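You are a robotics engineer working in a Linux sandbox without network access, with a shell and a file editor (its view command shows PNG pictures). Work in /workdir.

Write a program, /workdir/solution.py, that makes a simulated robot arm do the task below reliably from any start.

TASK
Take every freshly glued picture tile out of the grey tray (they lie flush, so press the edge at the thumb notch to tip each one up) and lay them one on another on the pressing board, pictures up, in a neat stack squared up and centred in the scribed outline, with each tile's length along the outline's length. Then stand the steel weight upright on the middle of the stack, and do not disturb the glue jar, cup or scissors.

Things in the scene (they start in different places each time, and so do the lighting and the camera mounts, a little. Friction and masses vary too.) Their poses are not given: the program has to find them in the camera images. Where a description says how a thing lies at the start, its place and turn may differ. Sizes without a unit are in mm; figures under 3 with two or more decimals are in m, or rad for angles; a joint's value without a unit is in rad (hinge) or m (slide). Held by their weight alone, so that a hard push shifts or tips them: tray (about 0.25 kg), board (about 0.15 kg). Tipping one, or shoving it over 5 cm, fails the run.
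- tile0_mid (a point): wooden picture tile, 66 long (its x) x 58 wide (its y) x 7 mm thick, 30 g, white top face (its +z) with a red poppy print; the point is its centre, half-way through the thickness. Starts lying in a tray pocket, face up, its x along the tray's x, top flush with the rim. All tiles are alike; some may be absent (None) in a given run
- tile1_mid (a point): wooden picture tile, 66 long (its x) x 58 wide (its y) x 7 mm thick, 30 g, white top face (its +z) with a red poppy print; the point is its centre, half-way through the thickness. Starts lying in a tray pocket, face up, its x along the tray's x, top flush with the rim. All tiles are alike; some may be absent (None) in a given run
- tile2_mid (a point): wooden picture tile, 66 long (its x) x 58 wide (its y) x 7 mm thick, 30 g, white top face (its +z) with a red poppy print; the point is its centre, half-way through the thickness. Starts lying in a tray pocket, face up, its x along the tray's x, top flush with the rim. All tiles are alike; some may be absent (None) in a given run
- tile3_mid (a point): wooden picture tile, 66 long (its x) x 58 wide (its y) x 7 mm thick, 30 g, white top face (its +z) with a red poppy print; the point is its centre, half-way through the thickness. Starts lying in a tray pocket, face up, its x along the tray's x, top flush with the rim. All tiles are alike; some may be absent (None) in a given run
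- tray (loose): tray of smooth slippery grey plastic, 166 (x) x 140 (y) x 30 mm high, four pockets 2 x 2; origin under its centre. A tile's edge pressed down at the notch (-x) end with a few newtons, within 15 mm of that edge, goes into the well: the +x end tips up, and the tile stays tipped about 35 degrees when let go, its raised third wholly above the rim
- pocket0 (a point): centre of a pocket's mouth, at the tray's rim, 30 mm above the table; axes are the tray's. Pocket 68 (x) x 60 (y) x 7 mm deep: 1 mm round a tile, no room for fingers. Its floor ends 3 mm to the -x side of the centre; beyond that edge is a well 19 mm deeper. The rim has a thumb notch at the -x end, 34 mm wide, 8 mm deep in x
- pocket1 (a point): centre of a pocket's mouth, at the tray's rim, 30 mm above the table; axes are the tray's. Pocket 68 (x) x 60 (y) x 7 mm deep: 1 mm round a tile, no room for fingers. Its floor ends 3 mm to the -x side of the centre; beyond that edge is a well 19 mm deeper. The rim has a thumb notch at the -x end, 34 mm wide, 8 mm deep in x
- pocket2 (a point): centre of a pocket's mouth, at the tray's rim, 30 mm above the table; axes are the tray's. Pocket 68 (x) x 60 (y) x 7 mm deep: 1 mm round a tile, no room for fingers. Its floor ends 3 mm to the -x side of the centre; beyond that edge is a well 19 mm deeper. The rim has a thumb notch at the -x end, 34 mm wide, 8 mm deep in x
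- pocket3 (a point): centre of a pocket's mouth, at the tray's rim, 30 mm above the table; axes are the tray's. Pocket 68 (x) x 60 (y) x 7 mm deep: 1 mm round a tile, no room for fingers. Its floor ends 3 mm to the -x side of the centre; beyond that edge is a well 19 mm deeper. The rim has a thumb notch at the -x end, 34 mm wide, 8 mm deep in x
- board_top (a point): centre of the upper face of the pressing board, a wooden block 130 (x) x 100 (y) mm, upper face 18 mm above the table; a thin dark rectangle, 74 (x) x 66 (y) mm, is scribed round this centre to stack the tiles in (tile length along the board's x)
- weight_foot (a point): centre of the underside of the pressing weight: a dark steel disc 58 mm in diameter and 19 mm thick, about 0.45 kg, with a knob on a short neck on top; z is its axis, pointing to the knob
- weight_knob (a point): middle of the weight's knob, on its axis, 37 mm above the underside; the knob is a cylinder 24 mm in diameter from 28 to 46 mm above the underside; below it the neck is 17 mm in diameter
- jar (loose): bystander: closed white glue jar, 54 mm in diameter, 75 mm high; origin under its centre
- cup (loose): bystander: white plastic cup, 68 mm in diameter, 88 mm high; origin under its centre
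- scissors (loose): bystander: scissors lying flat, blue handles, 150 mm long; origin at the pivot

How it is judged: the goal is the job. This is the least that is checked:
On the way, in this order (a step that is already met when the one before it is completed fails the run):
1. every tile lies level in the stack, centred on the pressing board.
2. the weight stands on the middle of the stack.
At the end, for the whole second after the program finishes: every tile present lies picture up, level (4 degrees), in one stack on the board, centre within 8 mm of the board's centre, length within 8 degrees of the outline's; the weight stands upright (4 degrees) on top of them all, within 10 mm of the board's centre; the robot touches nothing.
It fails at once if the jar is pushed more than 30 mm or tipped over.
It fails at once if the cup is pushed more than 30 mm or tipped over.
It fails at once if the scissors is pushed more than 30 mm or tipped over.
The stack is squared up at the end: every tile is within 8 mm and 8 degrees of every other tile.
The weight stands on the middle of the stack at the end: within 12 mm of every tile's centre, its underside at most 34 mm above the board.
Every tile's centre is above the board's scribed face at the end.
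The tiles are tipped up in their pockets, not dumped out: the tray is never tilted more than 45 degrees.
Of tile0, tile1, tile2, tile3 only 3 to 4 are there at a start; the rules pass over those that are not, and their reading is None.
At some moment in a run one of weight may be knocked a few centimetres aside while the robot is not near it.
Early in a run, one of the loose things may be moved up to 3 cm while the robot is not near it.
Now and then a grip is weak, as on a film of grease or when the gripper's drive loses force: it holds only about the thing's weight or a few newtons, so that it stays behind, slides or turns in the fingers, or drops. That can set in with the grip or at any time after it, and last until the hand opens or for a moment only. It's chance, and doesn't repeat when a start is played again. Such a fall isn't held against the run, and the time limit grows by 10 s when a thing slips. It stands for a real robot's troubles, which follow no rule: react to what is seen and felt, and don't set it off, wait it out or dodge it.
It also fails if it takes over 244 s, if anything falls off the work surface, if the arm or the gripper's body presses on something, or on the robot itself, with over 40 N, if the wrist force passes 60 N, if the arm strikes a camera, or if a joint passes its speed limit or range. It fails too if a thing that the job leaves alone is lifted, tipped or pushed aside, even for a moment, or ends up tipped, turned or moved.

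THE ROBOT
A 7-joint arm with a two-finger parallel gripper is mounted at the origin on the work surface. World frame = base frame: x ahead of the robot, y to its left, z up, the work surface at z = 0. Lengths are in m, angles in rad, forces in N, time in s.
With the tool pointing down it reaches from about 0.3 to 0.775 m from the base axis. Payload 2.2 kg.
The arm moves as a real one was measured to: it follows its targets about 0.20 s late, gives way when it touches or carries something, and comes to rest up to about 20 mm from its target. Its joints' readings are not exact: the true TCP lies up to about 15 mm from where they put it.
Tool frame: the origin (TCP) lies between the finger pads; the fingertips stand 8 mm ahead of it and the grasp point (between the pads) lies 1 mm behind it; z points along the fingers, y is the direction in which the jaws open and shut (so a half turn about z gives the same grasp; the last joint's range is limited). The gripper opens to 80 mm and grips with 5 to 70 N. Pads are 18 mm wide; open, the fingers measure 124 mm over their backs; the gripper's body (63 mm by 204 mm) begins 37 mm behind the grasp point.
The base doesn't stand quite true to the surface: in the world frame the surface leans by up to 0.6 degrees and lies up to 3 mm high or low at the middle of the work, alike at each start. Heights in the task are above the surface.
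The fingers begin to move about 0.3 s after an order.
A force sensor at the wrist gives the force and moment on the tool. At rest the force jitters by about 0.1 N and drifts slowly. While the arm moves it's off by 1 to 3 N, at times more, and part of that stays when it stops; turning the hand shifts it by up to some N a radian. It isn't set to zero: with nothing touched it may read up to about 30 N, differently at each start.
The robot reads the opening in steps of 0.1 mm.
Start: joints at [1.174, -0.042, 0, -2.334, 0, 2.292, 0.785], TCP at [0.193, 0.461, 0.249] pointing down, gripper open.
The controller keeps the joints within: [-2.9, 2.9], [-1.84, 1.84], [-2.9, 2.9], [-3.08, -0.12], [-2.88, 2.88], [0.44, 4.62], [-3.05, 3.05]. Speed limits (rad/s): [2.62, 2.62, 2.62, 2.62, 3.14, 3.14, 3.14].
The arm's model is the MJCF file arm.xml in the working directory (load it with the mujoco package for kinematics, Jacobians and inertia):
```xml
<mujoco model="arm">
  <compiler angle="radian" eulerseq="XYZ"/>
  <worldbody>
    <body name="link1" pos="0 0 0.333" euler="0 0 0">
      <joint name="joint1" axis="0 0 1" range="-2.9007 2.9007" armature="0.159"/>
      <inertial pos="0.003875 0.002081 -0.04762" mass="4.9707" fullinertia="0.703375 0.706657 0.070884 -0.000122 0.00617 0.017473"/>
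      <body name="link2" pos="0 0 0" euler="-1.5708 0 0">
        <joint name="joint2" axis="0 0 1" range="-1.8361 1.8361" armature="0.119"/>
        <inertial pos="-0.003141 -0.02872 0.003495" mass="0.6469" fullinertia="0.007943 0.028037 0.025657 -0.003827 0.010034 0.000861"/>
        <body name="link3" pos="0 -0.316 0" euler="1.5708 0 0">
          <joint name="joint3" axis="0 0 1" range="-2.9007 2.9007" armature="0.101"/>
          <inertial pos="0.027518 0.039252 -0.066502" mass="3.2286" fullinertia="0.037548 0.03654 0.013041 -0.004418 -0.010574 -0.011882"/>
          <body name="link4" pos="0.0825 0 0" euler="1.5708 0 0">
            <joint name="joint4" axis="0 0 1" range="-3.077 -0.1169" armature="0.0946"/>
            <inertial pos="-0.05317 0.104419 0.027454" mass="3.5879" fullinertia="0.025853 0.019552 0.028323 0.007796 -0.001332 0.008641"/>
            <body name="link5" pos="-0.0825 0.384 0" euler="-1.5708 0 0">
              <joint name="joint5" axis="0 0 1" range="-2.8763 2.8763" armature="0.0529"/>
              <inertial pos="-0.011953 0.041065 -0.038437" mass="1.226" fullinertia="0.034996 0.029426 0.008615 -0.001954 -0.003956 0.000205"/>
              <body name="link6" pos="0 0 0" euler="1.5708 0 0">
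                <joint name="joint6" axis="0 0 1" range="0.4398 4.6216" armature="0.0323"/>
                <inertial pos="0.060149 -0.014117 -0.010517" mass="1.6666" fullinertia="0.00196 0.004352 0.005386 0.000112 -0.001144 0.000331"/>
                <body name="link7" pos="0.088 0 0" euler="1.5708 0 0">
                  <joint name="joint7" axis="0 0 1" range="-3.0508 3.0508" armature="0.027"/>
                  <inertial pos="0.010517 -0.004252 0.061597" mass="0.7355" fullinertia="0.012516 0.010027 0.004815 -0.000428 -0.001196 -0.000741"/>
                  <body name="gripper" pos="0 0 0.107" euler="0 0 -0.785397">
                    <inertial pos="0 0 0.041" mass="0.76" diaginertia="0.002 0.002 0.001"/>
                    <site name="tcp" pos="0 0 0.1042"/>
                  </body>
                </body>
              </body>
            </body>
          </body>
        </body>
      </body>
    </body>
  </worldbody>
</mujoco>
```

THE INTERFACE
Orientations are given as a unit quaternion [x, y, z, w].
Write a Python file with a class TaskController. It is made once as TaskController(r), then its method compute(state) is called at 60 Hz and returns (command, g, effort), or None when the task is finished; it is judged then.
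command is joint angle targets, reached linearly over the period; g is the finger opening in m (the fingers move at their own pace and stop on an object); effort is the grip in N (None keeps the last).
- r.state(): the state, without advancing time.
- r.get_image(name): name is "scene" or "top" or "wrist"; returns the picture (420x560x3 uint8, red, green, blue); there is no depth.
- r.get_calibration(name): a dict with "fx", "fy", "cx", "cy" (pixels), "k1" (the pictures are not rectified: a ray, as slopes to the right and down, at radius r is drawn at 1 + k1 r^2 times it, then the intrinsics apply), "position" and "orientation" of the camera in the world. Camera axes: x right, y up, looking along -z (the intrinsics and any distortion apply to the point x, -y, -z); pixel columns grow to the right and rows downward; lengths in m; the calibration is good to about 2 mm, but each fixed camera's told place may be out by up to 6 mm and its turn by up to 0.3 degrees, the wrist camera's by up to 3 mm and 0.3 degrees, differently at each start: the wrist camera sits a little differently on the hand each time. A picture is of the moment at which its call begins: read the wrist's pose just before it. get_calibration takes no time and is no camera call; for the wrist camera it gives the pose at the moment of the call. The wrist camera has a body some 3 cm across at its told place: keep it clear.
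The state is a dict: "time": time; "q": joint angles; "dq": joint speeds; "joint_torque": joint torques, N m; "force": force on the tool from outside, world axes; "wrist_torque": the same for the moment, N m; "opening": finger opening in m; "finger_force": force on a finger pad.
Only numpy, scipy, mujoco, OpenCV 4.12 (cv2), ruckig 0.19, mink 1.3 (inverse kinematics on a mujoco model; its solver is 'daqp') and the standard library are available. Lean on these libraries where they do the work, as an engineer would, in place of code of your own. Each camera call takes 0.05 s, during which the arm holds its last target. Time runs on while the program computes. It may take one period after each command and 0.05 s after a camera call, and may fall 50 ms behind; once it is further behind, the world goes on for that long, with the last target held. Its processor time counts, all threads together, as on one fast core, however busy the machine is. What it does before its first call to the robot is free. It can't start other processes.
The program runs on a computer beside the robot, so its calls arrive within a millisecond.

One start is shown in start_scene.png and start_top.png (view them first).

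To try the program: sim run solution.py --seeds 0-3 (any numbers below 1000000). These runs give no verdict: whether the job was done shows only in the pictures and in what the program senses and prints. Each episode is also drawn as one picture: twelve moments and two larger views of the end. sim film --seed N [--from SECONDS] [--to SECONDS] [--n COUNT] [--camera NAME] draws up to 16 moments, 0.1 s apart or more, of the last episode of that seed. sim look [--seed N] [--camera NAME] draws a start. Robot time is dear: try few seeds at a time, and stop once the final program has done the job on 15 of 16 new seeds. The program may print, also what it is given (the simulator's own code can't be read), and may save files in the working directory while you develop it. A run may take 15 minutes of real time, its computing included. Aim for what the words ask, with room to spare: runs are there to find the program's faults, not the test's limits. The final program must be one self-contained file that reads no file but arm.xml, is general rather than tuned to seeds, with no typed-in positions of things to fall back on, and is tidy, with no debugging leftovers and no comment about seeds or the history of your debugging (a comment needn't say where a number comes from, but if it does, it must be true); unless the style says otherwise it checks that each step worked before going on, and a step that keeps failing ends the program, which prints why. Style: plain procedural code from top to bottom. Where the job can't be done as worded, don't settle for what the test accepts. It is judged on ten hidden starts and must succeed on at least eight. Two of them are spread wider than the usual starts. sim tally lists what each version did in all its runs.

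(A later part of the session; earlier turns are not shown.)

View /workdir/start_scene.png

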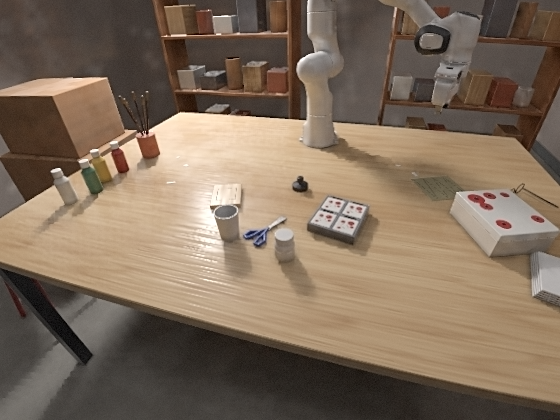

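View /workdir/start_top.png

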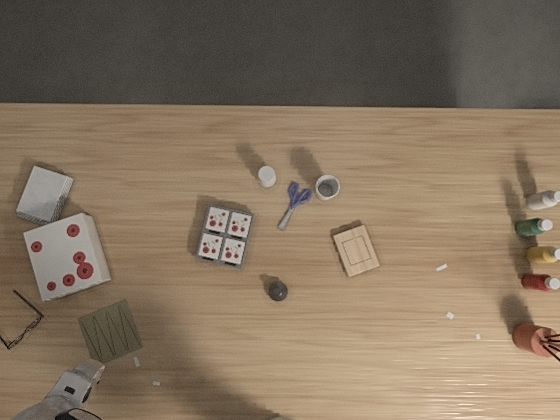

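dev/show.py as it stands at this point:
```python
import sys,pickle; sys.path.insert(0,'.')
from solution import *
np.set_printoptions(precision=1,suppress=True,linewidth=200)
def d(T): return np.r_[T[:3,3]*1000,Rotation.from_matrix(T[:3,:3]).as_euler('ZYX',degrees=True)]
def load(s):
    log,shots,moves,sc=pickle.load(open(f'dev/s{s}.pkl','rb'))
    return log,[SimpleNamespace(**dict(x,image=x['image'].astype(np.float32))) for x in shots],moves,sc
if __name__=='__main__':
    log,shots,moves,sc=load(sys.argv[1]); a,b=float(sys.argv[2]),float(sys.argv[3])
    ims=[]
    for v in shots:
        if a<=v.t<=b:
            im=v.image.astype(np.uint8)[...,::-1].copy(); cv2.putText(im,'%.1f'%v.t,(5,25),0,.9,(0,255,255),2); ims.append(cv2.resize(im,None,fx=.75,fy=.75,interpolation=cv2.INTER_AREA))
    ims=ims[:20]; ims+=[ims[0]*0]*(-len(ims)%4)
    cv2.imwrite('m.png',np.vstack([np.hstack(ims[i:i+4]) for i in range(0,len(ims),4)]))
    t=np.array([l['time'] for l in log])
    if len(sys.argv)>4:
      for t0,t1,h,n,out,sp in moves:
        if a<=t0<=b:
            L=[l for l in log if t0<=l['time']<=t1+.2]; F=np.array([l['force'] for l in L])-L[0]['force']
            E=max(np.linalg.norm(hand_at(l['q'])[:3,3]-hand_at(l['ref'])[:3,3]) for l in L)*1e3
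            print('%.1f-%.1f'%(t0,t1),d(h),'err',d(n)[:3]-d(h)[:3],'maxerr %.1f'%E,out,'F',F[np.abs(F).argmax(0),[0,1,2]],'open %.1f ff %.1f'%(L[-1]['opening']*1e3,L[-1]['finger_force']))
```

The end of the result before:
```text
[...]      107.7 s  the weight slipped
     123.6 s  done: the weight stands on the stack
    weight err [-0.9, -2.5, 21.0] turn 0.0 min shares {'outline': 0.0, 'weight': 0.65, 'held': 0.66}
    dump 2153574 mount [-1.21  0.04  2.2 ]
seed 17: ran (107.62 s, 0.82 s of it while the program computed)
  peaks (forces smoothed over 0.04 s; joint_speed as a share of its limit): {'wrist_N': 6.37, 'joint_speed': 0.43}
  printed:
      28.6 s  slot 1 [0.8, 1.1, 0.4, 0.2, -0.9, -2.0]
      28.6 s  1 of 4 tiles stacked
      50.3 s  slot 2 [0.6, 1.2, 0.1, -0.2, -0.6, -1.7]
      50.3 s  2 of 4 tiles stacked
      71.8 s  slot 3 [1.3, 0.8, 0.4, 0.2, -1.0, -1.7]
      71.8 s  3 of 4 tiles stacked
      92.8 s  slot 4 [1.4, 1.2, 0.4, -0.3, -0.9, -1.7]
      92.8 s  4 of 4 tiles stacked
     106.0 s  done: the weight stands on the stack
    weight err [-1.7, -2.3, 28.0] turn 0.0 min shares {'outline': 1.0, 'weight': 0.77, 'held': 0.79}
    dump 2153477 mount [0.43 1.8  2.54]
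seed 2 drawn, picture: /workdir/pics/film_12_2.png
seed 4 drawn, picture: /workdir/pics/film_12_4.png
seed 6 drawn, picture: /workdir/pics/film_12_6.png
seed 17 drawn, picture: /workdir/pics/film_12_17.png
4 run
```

```bash
cd /workdir; python dev/show.py 2 90 146 m | head -32; cp m.png m2.png; python dev/show.py 4 142 170 m; python - <<'E'
import sys; sys.path.insert(0,'dev')
from show import *
log,shots,moves,sc=load(2)
print([(round(l['time'],2),round(l['opening']*1e3,1),round(l['finger_force'],1)) for l in log if 93<l['time']<100][::8])
log,shots,moves,sc=load(4)
print([(round(l['time'],2),round(l['opening']*1e3,1),round(l['finger_force'],1),round(l['force'][2].item(),1)) for l in log if 146.5<l['time']<151][::6])
ims=[load(s)[1][1].image[300:,80:500,::-1] for s in (4,2,6,17)]
cv2.imwrite('m3.png',cv2.resize(np.vstack(ims),None,fx=3,fy=3,interpolation=cv2.INTER_CUBIC))
E
```

View /workdir/m2.png

View /workdir/m.png

View /workdir/m3.png

```text
90.1-90.9 [489.3 206.   47.3 -15.7 -20.    0. ] err [-0.2 -0.   0.7] maxerr 2.3 False F [ 2.   0.9 -4.5] open 0.5 ff 0.0
90.9-92.2 [444.3 211.5  61.3 -15.7 -35.    0. ] err [-0.9  0.7  0.8] maxerr 2.2 False F [ 1.1 -0.8 -1. ] open 74.0 ff 0.0
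92.3-93.4 [519.9 200.7  51.1 -15.5 -35.6  -1.5] err [ 1.1 -0.6 -0.3] maxerr 1.8 False F [ 1.2  1.  -0.6] open 74.0 ff 0.0
93.9-94.9 [528.8 197.8  38.1 -15.5 -35.6  -1.5] err [ 0.2 -0.1 -0.3] maxerr 1.6 False F [-0.5 -0.5  0.4] open 74.0 ff 0.0
95.5-96.5 [535.1 196.   74.1 -15.5 -35.6  -1.5] err [-0.2  0.   0.5] maxerr 1.2 False F [-0.9 -0.9 -0.9] open 46.0 ff 0.0
96.5-98.1 [535.  196.1  60.8 -15.5   0.    0. ] err [ 0.3 -1.4  0.9] maxerr 3.4 False F [0.8 0.7 0.7] open 46.0 ff 0.0
98.9-99.8 [534.9 196.5 100.9 -15.4   0.1   0.1] err [-0.3  0.2  0.7] maxerr 2.1 False F [-0.8  0.8 -1.3] open 80.0 ff 0.0
99.8-100.9 [531.6 190.5 195.9   0.    0.    0. ] err [-0.8 -0.1  0.7] maxerr 1.4 False F [ 1.5 -1.2  1.6] open 80.0 ff 0.0
100.9-102.9 [448.7 203.2  59.1 -15.1 -36.1  -1.9] err [-0.8 -0.4 -0.3] maxerr 4.5 False F [ 1.2 -1.1  1.6] open 74.0 ff 0.0
102.9-104.0 [520.3 201.8  51.4 -15.4 -35.2  -3.1] err [ 1.3 -0.8 -0.3] maxerr 1.9 False F [2.2 1.1 1.2] open 74.0 ff 0.0
104.6-105.6 [528.9 198.5  38.4 -15.4 -35.2  -3.1] err [ 0.2 -0.2 -0.2] maxerr 1.8 False F [ 0.4 -0.7  0.7] open 74.0 ff 0.0
106.2-107.1 [535.2 196.7  74.4 -15.4 -35.2  -3.1] err [-0.2  0.4  0.7] maxerr 1.8 False F [-0.5  0.6 -1.1] open 57.5 ff 30.0
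107.1-108.8 [535.1 197.1  60.8 -15.4   0.    0. ] err [ 0.3 -1.5  0.9] maxerr 3.4 False F [ 0.7 -0.7 -0.5] open 57.5 ff 30.0
108.8-111.1 [ 415.5 -276.9   60.    16.2   -0.    -0. ] err [-0.6 -1.  -0.3] maxerr 2.1 False F [ 1.6  1.8 -1.9] open 46.0 ff 0.0
111.8-112.7 [ 415.8 -276.7   99.8   16.2    0.     0. ] err [-0.2  0.1  0.5] maxerr 1.1 False F [-0.5 -0.7  1. ] open 80.0 ff 0.0
112.7-113.8 [ 423.8 -247.2  195.9    0.     0.     0. ] err [-0.5  1.1  0.8] maxerr 1.8 False F [-1.   1.3 -1.7] open 80.0 ff 0.0
113.8-116.1 [ 321.6 -318.7   70.1   16.6  -20.7   -1.9] err [-0.4  1.4 -0.6] maxerr 4.6 False F [2.1 1.9 1.7] open 74.0 ff 0.0
116.1-117.2 [ 368.2 -293.    29.1   16.6  -22.    -1.5] err [ 0.7  0.2 -0.4] maxerr 1.6 False F [-1.5 -0.7  1.2] open 74.0 ff 0.0
117.3-118.3 [ 374.1 -291.6   14.2   16.6  -22.    -1.5] err [ 0.1  0.  -0.2] maxerr 0.8 False F [-0.4 -0.4  0.6] open 74.0 ff 0.0
118.9-120.0 [ 378.7 -290.3   60.    16.6  -22.    -1.5] err [-0.1  0.1  0.8] maxerr 1.1 False F [ 1.2 -0.8 -1.4] open 57.5 ff 30.0
120.0-121.6 [ 378.7 -290.2   60.    16.6    0.     0. ] err [0.6 0.5 0.5] maxerr 2.1 False F [0.7 0.5 0.6] open 57.5 ff 30.0
121.6-122.5 [ 415.4 -276.9   60.    16.2   -0.    -0. ] err [ 0.4  0.2 -0.2] maxerr 1.8 False F [ 1.2 -0.8 -0.7] open 57.5 ff 30.0
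122.5-123.7 [ 415.5 -276.9  120.    16.2   -6.9   -0. ] err [-0.6 -0.   1.1] maxerr 1.8 False F [ 0.7 -0.8 -1.6] open 57.5 ff 30.0
123.7-124.9 [ 414.9 -277.   110.    16.3    0.     0. ] err [0.6 0.1 0.2] maxerr 1.3 False F [ 0.5  0.7 -0.6] open 57.5 ff 30.0
124.9-126.1 [ 420.  -160.   110.2  -20.9   14.3    0. ] err [-0.1  0.8  1. ] maxerr 2.0 False F [-1.6  2.  -1.2] open 57.5 ff 30.0
126.1-127.0 [ 420.  -160.    73.2  -20.9   14.3    0. ] err [ 0.1 -0.2 -0.4] maxerr 1.3 False F [ 0.8  1.4 -1.4] open 57.5 ff 30.0
127.1-129.1 [ 429.3 -163.6    9.2  -20.9   14.3    0. ] err [-1.2  0.3  8.9] maxerr 1.4 True F [-1.6 -0.5  6.1] open 57.5 ff 30.0
129.7-130.6 [ 427.8 -163.1   57.5  -20.8   14.4    0. ] err [-0.2  0.1  0.7] maxerr 1.5 False F [0.5 0.7 1.2] open 80.0 ff 0.0
130.6-132.0 [ 459.3 -301.7  195.9    0.     0.     0. ] err [-0.8 -0.6  0.4] maxerr 1.8 False F [-1.5  1.5 -1.7] open 80.0 ff 0.0
132.0-133.2 [ 422.9 -314.6  102.1   15.8   -3.3   -2.5] err [-0.4 -0.2 -0.3] maxerr 1.2 False F [ 1.2 -0.9  1.6] open 74.0 ff 0.0
133.2-134.3 [ 460.  -293.5   46.5   16.1   -1.4   -2.7] err [ 0.5  0.4 -0.9] maxerr 1.3 False F [ 1.1 -1.2 -1.1] open 74.0 ff 0.0
134.7-135.7 [ 460.5 -294.1   30.6   16.1   -1.4   -2.7] err [-0.   0.  -0.2] maxerr 1.3 False F [-0.5 -0.4  0.5] open 74.0 ff 0.0
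142.1-143.7 [588.1 -66.5 196.8   0.    0.    0. ] err [-1.   0.4  0.4] maxerr 1.8 False F [ 1.2 -2.  -1.1] open 72.3 ff 0.0
143.7-144.8 [568.7 -82.5 101.4   0.    0.    0. ] err [ 0.2 -0.2 -0.4] maxerr 1.7 False F [0.7 1.  1.3] open 72.3 ff 0.0
145.5-146.4 [591.8 -72.1  56.7   0.    0.   -0. ] err [ 0.3  0.2 -0.9] maxerr 2.1 False F [ 0.7 -1.   1. ] open 48.0 ff 0.0
146.6-147.6 [591.8 -72.1  30.7   0.    0.   -0. ] err [ 0.1  0.2 -0.1] maxerr 1.0 False F [0.5 0.7 0.7] open 48.0 ff 0.0
148.3-149.3 [591.8 -72.1  86.7   0.    0.    0. ] err [-0.3 -0.1  1. ] maxerr 3.1 False F [-0.9 -3.8 -3.7] open 11.9 ff 0.0
150.0-150.8 [591.4 -72.2 116.6  -0.    0.1   0. ] err [-0.1  0.   0.5] maxerr 1.5 False F [ 0.7 -0.5  1.1] open 48.0 ff 0.0
150.8-151.8 [600.7 -78.9 196.8   0.    0.    0. ] err [-0.3 -0.   0.6] maxerr 0.9 False F [-0.8  0.8  1.5] open 48.0 ff 0.0
151.8-153.0 [568.4 -84.2 101.5   0.    0.    0. ] err [-0.1  0.  -0.2] maxerr 0.9 False F [ 1.1  0.5 -1.2] open 48.0 ff 0.0
153.0-154.0 [591.8 -73.   56.7   0.    0.   -0. ] err [ 0.3  0.2 -0.8] maxerr 2.0 False F [ 1.  -0.6 -1.4] open 48.0 ff 0.0
154.1-155.1 [591.8 -73.   30.7   0.    0.   -0. ] err [ 0.1  0.2 -0.1] maxerr 0.9 False F [-0.4  0.6  0.8] open 48.0 ff 0.0
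155.8-156.8 [591.8 -73.   86.7   0.    0.    0. ] err [ 0.8  0.1 -1.9] maxerr 7.2 False F [ 0.9 -1.3 -6.7] open 23.0 ff 59.9
156.8-158.3 [ 630.  -296.8   86.7    0.     0.     0. ] err [ 0.4 -1.2 -0.8] maxerr 2.5 False F [0.9 1.8 1.1] open 23.0 ff 59.9
158.3-158.5 [ 630.  -296.8   86.7    0.     0.     0. ] err [ 0.4 -1.1 -0.8] maxerr 1.4 False F [-0.4  0.4 -0.5] open 23.0 ff 59.9
159.0-160.4 [ 630.  -296.8   63.7    0.     0.     0. ] err [ 0.6 -0.2  8.4] maxerr 2.9 True F [-0.7  0.9  5.1] open 23.0 ff 59.9
161.0-161.8 [ 631.6 -297.4  104.5    0.    -0.3   -0.1] err [-0.3  0.1  0.1] maxerr 2.7 False F [ 0.6 -0.7 -1.2] open 48.0 ff 0.0
161.8-162.7 [ 604.  -303.3  132.     0.     0.     0. ] err [-0.3  0.1  0.5] maxerr 1.8 False F [-0.9  0.7  0.9] open 48.0 ff 0.0
[(93.01, 74.0, 0.0), (93.14, 74.0, 0.0), (93.28, 74.0, 0.0), (93.41, 74.0, 0.0), (93.54, 74.0, 0.0), (93.67, 74.0, 0.0), (93.81, 74.0, 0.0), (93.94, 74.0, 0.0), (94.08, 74.0, 0.0), (94.21, 74.0, 0.0), (94.34, 74.0, 0.0), (94.47, 74.0, 0.0), (94.61, 74.0, 0.0), (94.74, 74.0, 0.0), (94.88, 74.0, 0.0), (95.01, 74.0, 0.0), (95.14, 74.0, 0.0), (95.28, 70.6, 0.0), (95.41, 58.3, 0.7), (95.54, 57.5, 30.0), (95.67, 57.9, 3.0), (95.81, 58.0, 0.8), (95.94, 51.1, 0.0), (96.08, 46.4, 0.0), (96.21, 46.0, 0.0), (96.34, 46.0, 0.0), (96.47, 46.0, 0.0), (96.61, 46.0, 0.0), (96.74, 46.0, 0.0), (96.88, 46.0, 0.0), (97.01, 46.0, 0.0), (97.14, 46.0, 0.0), (97.28, 46.0, 0.0), (97.41, 46.0, 0.0), (97.54, 46.0, 0.0), (97.67, 46.0, 0.0), (97.81, 46.0, 0.0), (97.94, 46.0, 0.0), (98.08, 46.0, 0.0), (98.26, 46.0, 0.0), (98.39, 46.0, 0.0), (98.53, 48.1, 0.0), (98.66, 60.1, 0.0), (98.79, 73.3, 0.0), (98.92, 79.6, 0.0), (99.06, 80.0, 0.0), (99.19, 80.0, 0.0), (99.33, 80.0, 0.0), (99.46, 80.0, 0.0), (99.59, 80.0, 0.0), (99.72, 80.0, 0.0), (99.86, 80.0, 0.0), (99.99, 80.0, 0.0)]
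[(146.52, 48.0, 0.0, -4.9), (146.62, 48.0, 0.0, -4.9), (146.72, 48.0, 0.0, -4.7), (146.82, 48.0, 0.0, -4.5), (146.92, 48.0, 0.0, -4.6), (147.02, 48.0, 0.0, -4.8), (147.12, 48.0, 0.0, -4.8), (147.22, 48.0, 0.0, -5.1), (147.32, 48.0, 0.0, -5.0), (147.42, 48.0, 0.0, -5.3), (147.52, 48.0, 0.0, -4.6), (147.62, 48.0, 0.0, -5.0), (147.72, 48.0, 0.0, -5.3), (147.82, 48.0, 0.0, -5.0), (147.92, 45.8, 0.0, -4.9), (148.02, 37.2, 0.0, -5.0), (148.12, 27.3, 1.1, -5.0), (148.22, 23.0, 59.9, -3.8), (148.32, 23.0, 59.9, -4.1), (148.42, 23.6, 16.4, -5.3), (148.52, 23.6, 15.6, -7.3), (148.62, 23.5, 15.6, -7.5), (148.72, 22.9, 15.6, -6.4), (148.82, 13.7, 0.0, -5.2), (148.92, 12.2, 0.0, -4.6), (149.02, 12.1, 0.0, -4.0), (149.12, 12.1, 0.0, -4.4), (149.22, 11.9, 0.0, -5.1), (149.32, 11.9, 0.0, -5.2), (149.42, 11.9, 0.0, -5.2), (149.52, 11.9, 0.0, -4.9), (149.62, 14.2, 0.0, -5.0), (149.72, 22.9, 0.0, -5.3), (149.82, 32.6, 0.0, -5.0), (149.92, 42.7, 0.0, -4.9), (150.02, 47.4, 0.0, -4.9), (150.12, 47.9, 0.0, -5.2), (150.22, 48.0, 0.0, -5.6), (150.32, 48.0, 0.0, -5.5), (150.42, 48.0, 0.0, -5.5), (150.52, 48.0, 0.0, -4.3), (150.62, 48.0, 0.0, -4.0), (150.72, 48.0, 0.0, -4.7), (150.82, 48.0, 0.0, -5.2), (150.92, 48.0, 0.0, -5.1)]
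[ WARN:0@1.068] global loadsave.cpp:1063 imwrite_ Unsupported depth image for selected encoder is fallbacked to CV_8U.
```

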